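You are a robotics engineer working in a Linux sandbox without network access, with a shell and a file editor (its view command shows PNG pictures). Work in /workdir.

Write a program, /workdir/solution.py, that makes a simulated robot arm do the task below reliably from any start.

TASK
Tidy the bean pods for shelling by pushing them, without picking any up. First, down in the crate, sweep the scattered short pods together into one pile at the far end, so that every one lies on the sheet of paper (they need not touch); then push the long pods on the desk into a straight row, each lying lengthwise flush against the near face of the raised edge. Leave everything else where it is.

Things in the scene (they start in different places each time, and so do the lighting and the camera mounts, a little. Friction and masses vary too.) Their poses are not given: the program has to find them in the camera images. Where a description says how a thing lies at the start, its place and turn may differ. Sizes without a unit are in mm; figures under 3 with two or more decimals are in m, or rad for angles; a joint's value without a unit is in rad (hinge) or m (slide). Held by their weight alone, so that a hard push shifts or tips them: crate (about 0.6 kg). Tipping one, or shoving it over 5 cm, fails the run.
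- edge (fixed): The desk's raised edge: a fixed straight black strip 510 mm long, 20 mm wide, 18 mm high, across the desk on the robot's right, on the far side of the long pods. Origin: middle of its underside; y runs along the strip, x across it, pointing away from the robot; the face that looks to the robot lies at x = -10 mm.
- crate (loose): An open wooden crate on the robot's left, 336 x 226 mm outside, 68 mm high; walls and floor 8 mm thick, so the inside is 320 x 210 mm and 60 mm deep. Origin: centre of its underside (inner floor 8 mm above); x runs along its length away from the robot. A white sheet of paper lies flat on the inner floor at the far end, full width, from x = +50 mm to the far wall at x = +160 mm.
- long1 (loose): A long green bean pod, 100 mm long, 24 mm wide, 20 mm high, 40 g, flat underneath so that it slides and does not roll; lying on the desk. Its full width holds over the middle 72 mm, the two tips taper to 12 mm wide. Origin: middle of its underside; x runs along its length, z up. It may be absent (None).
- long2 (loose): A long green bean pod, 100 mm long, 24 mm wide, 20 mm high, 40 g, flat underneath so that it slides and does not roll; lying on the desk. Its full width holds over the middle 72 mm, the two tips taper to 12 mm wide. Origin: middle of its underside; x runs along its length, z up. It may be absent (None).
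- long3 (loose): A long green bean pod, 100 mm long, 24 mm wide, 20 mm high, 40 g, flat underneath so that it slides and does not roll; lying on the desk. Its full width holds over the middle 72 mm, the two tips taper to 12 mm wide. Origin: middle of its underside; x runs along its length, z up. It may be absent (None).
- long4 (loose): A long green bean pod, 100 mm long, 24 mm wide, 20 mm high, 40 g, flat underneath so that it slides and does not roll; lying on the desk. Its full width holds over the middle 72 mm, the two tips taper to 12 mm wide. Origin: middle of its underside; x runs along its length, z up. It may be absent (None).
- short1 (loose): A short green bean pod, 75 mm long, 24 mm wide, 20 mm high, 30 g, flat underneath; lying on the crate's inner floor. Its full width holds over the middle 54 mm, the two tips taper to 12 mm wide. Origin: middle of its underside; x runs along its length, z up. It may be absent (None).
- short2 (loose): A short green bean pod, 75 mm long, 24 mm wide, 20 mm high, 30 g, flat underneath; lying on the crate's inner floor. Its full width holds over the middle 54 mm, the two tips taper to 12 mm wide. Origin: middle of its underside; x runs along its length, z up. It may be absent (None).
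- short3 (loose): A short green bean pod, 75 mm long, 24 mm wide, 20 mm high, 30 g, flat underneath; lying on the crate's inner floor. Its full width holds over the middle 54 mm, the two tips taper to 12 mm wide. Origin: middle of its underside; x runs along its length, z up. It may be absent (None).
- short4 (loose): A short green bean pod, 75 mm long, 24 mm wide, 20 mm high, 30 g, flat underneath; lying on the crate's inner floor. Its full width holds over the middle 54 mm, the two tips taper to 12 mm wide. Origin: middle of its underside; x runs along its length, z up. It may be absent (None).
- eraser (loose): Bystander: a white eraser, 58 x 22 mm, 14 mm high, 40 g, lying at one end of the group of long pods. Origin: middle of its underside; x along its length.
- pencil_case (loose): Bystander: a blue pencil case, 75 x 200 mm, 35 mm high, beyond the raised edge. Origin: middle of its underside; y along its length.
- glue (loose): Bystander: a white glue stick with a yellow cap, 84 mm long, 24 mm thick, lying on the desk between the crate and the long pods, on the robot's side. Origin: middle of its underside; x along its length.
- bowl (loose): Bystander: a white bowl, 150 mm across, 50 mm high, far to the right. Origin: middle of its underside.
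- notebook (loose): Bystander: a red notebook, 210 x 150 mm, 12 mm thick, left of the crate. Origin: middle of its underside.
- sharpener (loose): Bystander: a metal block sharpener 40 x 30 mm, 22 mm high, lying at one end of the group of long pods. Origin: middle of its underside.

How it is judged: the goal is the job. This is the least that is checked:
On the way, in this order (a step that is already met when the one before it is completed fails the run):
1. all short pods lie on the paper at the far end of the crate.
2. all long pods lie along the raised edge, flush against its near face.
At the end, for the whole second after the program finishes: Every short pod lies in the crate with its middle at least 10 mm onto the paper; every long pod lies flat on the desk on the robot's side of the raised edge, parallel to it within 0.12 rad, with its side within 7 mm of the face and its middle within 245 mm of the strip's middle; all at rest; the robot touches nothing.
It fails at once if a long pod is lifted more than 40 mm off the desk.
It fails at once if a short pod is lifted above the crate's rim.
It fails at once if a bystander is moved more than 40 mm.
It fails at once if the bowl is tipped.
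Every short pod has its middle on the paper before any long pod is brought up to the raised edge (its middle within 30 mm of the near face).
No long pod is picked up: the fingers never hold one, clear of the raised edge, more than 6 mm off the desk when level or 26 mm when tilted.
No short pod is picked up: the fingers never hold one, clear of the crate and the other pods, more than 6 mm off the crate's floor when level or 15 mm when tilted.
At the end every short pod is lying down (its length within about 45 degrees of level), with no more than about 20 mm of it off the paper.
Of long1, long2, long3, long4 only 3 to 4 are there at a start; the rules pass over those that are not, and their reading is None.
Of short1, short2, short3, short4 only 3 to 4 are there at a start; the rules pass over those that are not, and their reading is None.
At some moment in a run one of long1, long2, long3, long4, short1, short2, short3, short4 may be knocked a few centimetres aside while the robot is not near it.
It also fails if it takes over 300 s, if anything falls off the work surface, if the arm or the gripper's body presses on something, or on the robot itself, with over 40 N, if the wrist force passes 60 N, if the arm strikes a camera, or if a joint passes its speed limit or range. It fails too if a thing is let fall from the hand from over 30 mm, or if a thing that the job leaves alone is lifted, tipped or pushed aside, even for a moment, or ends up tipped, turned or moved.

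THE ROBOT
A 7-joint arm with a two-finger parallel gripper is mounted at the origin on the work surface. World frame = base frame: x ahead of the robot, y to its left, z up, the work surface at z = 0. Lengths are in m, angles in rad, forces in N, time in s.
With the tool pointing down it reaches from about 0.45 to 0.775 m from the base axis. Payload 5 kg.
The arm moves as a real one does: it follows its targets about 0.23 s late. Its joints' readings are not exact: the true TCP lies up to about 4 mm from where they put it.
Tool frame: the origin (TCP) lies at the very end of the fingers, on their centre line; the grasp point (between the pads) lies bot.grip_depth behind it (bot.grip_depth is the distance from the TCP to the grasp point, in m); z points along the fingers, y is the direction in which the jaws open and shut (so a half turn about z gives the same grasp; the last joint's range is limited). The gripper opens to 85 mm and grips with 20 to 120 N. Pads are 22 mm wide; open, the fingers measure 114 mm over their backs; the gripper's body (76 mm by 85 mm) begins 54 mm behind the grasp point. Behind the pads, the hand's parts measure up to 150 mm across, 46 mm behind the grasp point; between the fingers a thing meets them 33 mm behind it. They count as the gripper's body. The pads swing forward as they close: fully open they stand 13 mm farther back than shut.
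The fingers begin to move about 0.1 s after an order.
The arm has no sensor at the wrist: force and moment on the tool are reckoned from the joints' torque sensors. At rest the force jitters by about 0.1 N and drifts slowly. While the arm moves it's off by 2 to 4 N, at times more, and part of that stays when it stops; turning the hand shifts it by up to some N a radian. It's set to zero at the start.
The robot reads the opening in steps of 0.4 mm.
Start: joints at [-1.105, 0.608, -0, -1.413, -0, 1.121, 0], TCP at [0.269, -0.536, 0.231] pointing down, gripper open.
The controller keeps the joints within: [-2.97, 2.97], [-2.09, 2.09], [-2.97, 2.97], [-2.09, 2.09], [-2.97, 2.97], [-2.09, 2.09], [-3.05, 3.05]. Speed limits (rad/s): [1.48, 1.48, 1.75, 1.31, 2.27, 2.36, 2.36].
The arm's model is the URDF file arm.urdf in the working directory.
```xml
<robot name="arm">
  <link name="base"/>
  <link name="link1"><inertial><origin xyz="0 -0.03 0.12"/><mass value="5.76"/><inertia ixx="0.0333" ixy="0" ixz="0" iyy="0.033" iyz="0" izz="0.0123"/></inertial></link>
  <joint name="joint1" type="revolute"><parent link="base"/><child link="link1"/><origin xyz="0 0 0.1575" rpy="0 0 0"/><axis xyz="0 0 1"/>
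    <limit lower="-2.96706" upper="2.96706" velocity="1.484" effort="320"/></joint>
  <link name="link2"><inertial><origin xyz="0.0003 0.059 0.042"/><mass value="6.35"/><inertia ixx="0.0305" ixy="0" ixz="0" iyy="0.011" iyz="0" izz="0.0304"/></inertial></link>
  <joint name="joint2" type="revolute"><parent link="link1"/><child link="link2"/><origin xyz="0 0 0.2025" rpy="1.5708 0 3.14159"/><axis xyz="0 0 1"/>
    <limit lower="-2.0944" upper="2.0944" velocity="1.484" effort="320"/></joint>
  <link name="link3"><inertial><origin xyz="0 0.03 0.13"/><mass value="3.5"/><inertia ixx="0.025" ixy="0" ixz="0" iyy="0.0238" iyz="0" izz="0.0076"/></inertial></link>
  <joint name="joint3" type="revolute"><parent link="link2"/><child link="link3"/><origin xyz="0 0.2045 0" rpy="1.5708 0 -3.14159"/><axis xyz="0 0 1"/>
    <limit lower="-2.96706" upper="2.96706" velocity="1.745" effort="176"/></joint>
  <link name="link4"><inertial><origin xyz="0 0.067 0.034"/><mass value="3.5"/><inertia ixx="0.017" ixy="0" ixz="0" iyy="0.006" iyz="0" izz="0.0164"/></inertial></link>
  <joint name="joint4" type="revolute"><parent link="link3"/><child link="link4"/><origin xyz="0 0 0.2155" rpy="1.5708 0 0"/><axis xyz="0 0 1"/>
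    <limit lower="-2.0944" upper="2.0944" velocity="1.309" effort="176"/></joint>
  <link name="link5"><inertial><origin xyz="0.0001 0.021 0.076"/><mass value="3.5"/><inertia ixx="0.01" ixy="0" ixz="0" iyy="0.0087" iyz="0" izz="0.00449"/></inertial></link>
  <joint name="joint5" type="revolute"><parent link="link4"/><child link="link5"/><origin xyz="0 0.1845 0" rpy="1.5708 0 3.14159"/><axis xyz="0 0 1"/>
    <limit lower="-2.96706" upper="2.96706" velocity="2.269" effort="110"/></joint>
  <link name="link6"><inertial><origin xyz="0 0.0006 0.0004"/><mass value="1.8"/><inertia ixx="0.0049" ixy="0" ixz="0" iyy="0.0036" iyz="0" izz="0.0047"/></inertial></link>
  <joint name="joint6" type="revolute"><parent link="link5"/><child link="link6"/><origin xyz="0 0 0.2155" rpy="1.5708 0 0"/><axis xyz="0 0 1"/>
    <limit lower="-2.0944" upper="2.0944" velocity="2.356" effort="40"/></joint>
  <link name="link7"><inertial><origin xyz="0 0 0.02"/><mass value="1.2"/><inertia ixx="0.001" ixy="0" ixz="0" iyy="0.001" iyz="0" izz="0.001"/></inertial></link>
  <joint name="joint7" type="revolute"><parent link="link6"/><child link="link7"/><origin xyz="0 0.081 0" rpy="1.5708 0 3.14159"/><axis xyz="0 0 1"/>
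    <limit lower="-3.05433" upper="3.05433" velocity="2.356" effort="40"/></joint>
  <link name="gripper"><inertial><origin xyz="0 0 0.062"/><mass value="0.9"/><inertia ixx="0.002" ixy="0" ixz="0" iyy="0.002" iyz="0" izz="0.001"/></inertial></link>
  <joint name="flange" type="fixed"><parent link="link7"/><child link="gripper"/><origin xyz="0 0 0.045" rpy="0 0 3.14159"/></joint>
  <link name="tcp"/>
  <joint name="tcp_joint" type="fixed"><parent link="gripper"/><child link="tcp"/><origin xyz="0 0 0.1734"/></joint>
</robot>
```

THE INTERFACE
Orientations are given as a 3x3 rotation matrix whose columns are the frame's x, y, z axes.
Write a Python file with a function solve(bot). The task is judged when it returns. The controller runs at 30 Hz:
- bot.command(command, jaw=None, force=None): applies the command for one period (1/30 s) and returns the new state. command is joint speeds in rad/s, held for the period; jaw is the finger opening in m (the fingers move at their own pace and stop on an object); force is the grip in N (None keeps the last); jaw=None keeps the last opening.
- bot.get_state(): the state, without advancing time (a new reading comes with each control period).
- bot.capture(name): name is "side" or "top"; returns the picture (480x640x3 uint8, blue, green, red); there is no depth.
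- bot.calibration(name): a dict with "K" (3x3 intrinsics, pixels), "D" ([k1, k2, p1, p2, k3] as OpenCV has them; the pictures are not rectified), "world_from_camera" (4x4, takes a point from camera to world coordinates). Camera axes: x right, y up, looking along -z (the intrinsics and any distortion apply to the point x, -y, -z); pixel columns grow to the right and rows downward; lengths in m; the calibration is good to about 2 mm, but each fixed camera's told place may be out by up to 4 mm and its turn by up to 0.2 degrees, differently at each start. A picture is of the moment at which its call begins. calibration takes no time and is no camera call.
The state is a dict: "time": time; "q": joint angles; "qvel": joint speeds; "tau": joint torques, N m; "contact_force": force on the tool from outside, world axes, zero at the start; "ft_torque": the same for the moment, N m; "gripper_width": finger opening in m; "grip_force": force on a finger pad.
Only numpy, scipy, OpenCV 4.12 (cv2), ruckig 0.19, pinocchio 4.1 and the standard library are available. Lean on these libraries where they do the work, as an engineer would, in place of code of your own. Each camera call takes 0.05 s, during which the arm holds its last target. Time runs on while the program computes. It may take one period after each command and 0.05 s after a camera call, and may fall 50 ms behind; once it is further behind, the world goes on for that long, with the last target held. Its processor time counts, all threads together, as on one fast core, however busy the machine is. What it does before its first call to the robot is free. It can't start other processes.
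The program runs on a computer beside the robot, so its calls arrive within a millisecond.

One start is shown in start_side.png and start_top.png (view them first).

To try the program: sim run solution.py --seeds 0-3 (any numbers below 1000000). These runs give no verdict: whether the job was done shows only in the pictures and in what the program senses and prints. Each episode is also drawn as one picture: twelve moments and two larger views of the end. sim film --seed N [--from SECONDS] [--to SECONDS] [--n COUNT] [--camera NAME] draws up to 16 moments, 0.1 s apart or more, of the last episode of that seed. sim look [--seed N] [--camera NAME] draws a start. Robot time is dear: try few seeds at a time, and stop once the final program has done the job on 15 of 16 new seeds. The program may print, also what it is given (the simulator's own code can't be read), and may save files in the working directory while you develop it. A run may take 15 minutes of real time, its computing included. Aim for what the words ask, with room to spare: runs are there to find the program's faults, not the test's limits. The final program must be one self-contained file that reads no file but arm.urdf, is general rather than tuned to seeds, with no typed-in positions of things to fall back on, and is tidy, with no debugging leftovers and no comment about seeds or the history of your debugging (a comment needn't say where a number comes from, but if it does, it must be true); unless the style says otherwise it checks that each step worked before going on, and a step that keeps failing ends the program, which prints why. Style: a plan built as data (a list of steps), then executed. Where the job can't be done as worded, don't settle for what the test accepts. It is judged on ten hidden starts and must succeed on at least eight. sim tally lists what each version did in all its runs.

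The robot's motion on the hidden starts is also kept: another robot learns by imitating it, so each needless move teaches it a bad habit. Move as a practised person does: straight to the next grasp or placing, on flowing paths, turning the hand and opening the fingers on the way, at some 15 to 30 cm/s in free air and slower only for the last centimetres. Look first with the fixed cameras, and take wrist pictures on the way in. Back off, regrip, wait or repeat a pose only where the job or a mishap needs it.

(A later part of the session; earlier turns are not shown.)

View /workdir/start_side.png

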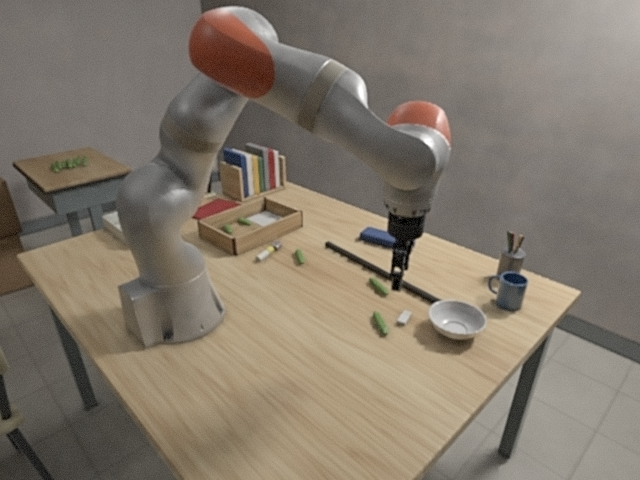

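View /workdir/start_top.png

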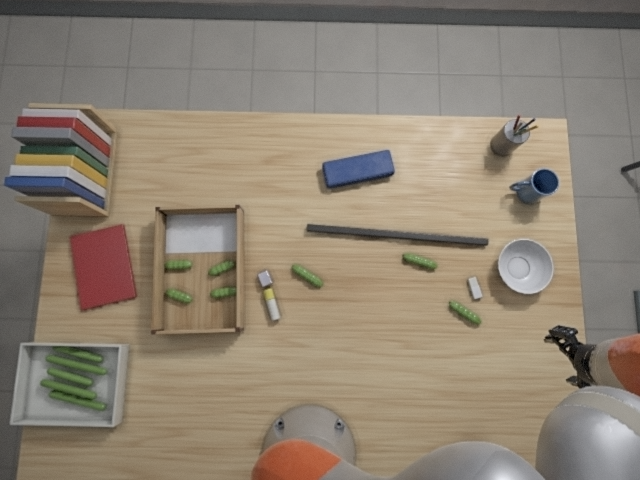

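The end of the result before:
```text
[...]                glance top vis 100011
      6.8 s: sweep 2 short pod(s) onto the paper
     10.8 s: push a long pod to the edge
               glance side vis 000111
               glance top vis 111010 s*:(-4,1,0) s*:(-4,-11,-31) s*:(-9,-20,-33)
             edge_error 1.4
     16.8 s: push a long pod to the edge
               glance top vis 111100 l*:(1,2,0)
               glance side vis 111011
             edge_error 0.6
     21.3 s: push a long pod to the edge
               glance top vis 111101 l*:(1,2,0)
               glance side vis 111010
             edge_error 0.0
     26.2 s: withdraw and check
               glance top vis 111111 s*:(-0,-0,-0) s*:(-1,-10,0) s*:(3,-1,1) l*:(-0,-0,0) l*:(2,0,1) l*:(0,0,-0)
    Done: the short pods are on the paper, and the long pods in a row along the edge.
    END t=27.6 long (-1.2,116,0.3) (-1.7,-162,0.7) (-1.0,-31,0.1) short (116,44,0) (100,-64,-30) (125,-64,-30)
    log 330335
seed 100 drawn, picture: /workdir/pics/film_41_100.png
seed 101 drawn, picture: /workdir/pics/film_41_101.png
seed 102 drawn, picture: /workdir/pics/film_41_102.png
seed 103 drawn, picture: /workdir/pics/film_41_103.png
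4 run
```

```bash
cd /workdir; python plot.py 330335; sim film --seed 103 --from 6 --to 12 --n 16 --camera top
```

View /workdir/b.png

View /workdir/a.png

```text
picture: /workdir/pics/part_0_103.png
```

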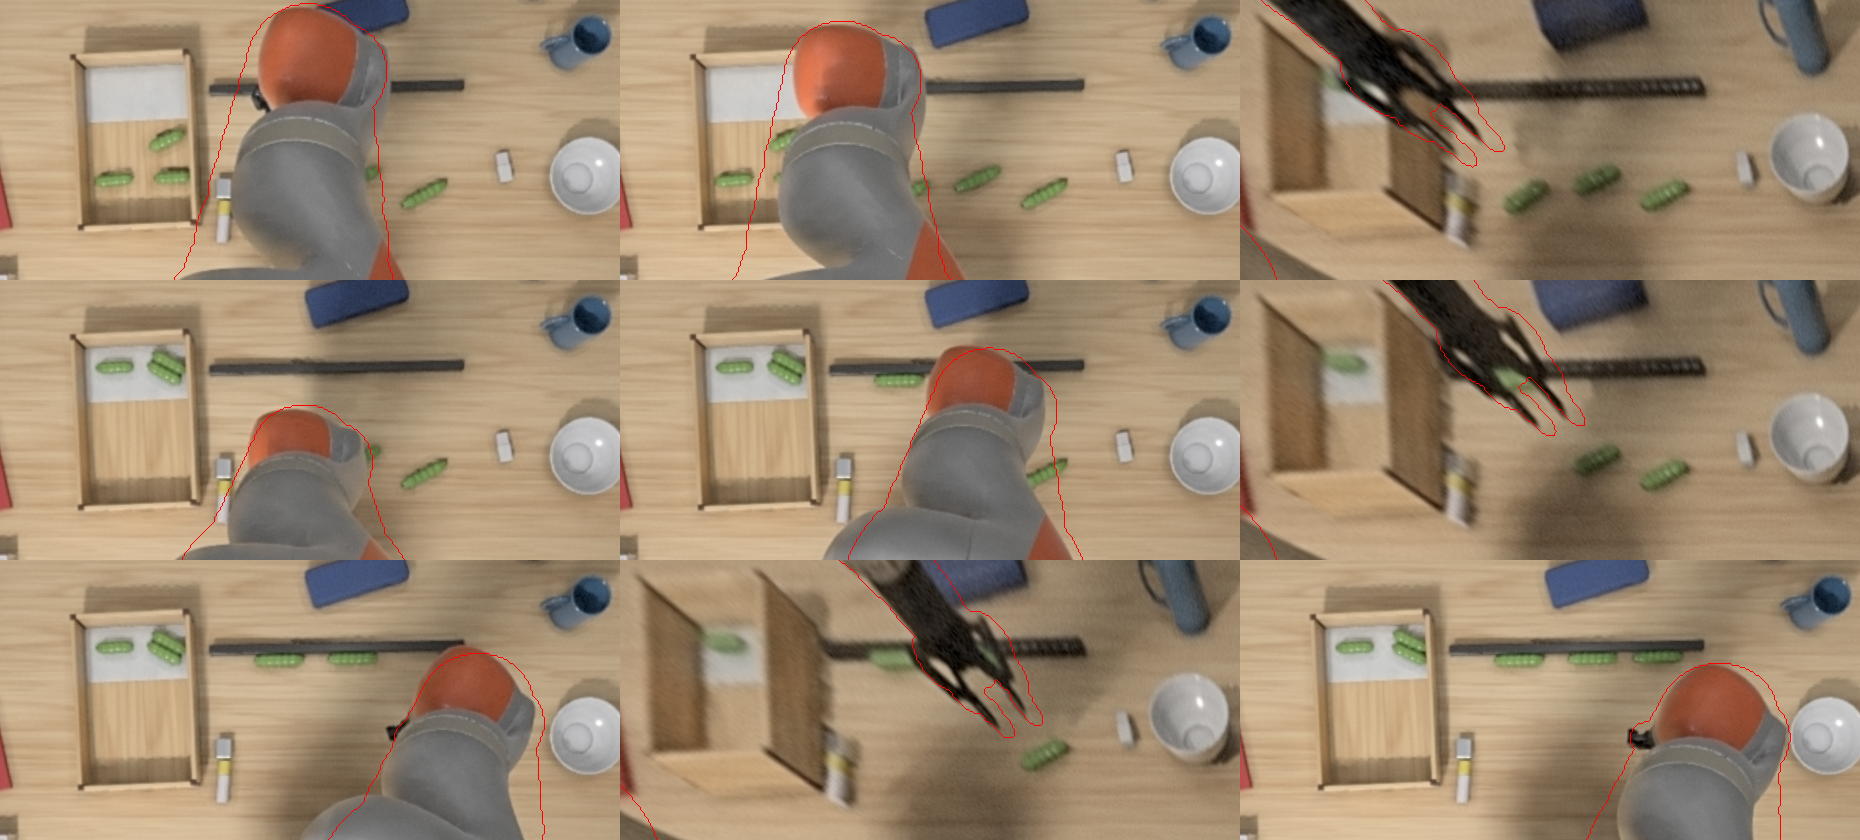

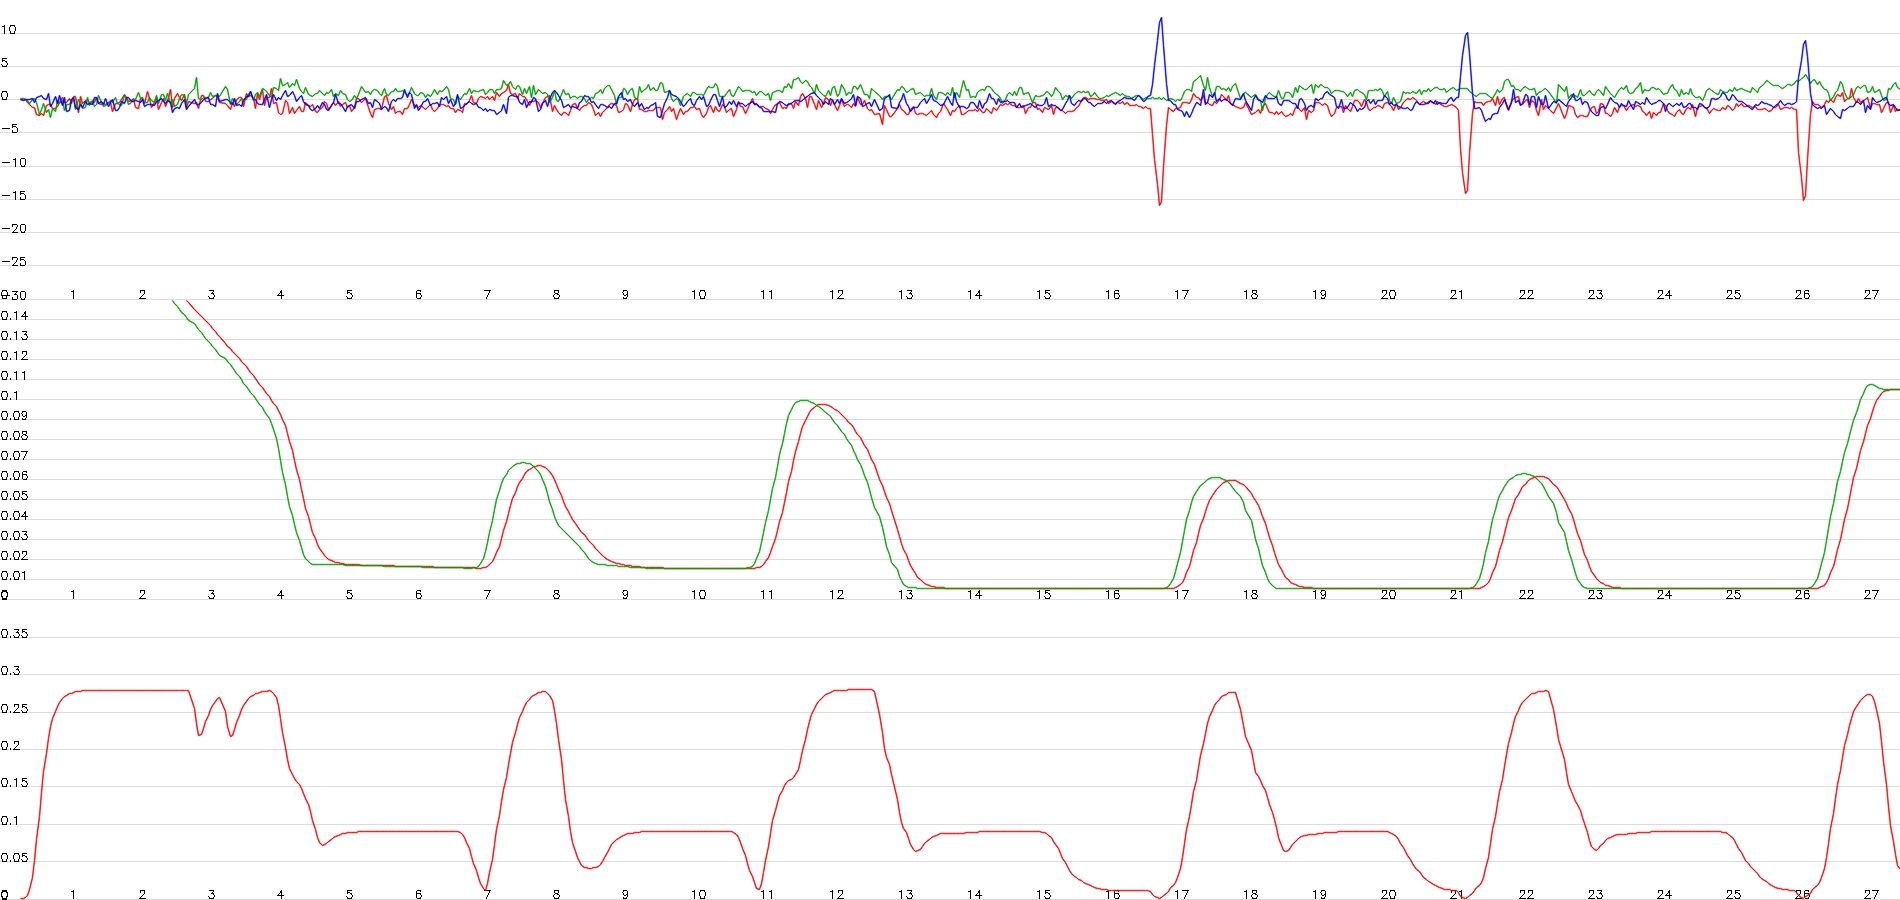

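```bash
cd /workdir; cat > ts.py <<'E'
import pickle,glob,numpy as np,cv2,solution as S
np.set_printoptions(precision=0,suppress=True,linewidth=220)
o=[]
for f in sorted(glob.glob('logs/*.pk')):
    L=pickle.load(open(f,'rb')); ims=[x for x in L['img']]
    class B:
        k=0
        def calibration(s,n): return L['ct' if n=='top' else 'cs']
        def capture(s,n): s.k+=1; return ims[s.k-1][2]
    b=B(); sp=np.array([[0,0,.36,.1]]); s=S.Scene(b,sp)
    fm=lambda p:(lambda a:np.array([a[0]*1e3,a[1]*1e3,np.degrees(S.wrap(a[2]-np.pi/2,np.pi))]))(S.pose_to_local(s.crate,p))
    print(f,'side off',s.side.offset*1e3,*[fm(p.pose) for p in s.of_kind('short')])
    print('    hand',*[S.to_local(s.crate,e[3][:,:2])[1:,1]*1e3 for e in L['ev'] if 'sweep' in e[2]])
    for k in range(3,len(ims)):
        if ims[k][0]=='top' and ims[k][1]['time']>10: break
    b.k=k; print('    end',*[fm(p) for p in s.detect(s.top,s.top.colours()[2],'short',sp)[0]])
E
python ts.py
```

```text
logs/307424.pk side off [ 0. -6.] [-67.  50. -14.] [-66. -46.   1.] [14. 49. 18.] [ 12. -59. -22.]
    hand [50. 49. 45.] [-46. -53. -45.]
    end [99. 48.  2.] [121.  46.   1.] [ 99. -45.   2.] [123. -55.   8.]
logs/310125.pk side off [ 1. 13.] [-72.  66.  14.] [-58. -61.  23.] [  6.  56. -16.] [ 10. -56. -21.]
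    hand [53. 53. 45.] [-53. -53. -45.]
    end [ 96. -58.  -1.] [117. -45.  -1.] [117.  49.  -0.] [96. 54.  0.]
logs/318243.pk side off [3. 8.] [-66.  52.  -2.] [-71. -59.  -2.] [ 4. 58. 18.] [ 17. -51.  -1.]
    hand [52. 53. 43.] [-53. -46. -38.]
    end [127.  51.  -1.] [105.  47.  -1.] [129. -40.  10.] [106. -42.   8.]
logs/325150.pk side off [-1.  0.] [-76. -47. -18.] [-2. 60. 22.] [  6. -52.  21.]
    hand [53. 36.] [-47. -52. -43.]
    end [103. -37.   3.] [125. -44.   2.] [115.  42.  -0.]
logs/329728.pk side off [ 4. -4.] [-73. -58. -20.] [-61.  65.  10.] [ 11.  52. -13.] [ 13. -49.  -1.]
    hand [53. 52. 45.] [-53. -49. -45.]
    end [125. -46.  -3.] [103. -48.  -1.] [125.  49.   2.] [103.  58.   2.]
logs/330335.pk side off [ 1. -4.] [-68.  55.   3.] [-68. -63.   0.] [  7. -54.  22.]
    hand [53. 41.] [-53. -44. -33.]
    end [121. -63. -33.] [102. -54. -31.] [116.  44.   0.]
logs/333063.pk side off [4. 2.] [-66. -46.   8.] [-69.  52.  18.] [  2. -49.  11.]
    hand [52. 45.] [-46. -49. -45.]
    end [103. -47.   1.] [127. -49.  -0.] [116.  43.  -1.]
logs/336111.pk side off [ 5. -2.] [-74.  56. -22.] [-69. -51.   5.] [ 2. 69. -0.]
    hand [53. 53. 40.] [-51. -43.]
    end [99. 50.  1.] [113. -47.   0.] [148.  68.   1.]
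logs/345741.pk side off [-0. -8.] [-60.  62.  14.] [  3. -53.   3.] [17. 58.  5.]
    hand [53. 53. 45.] [-53. -45.]
    end [104.  51.  -1.] [126.  49.  -1.] [116. -49.   1.]
```

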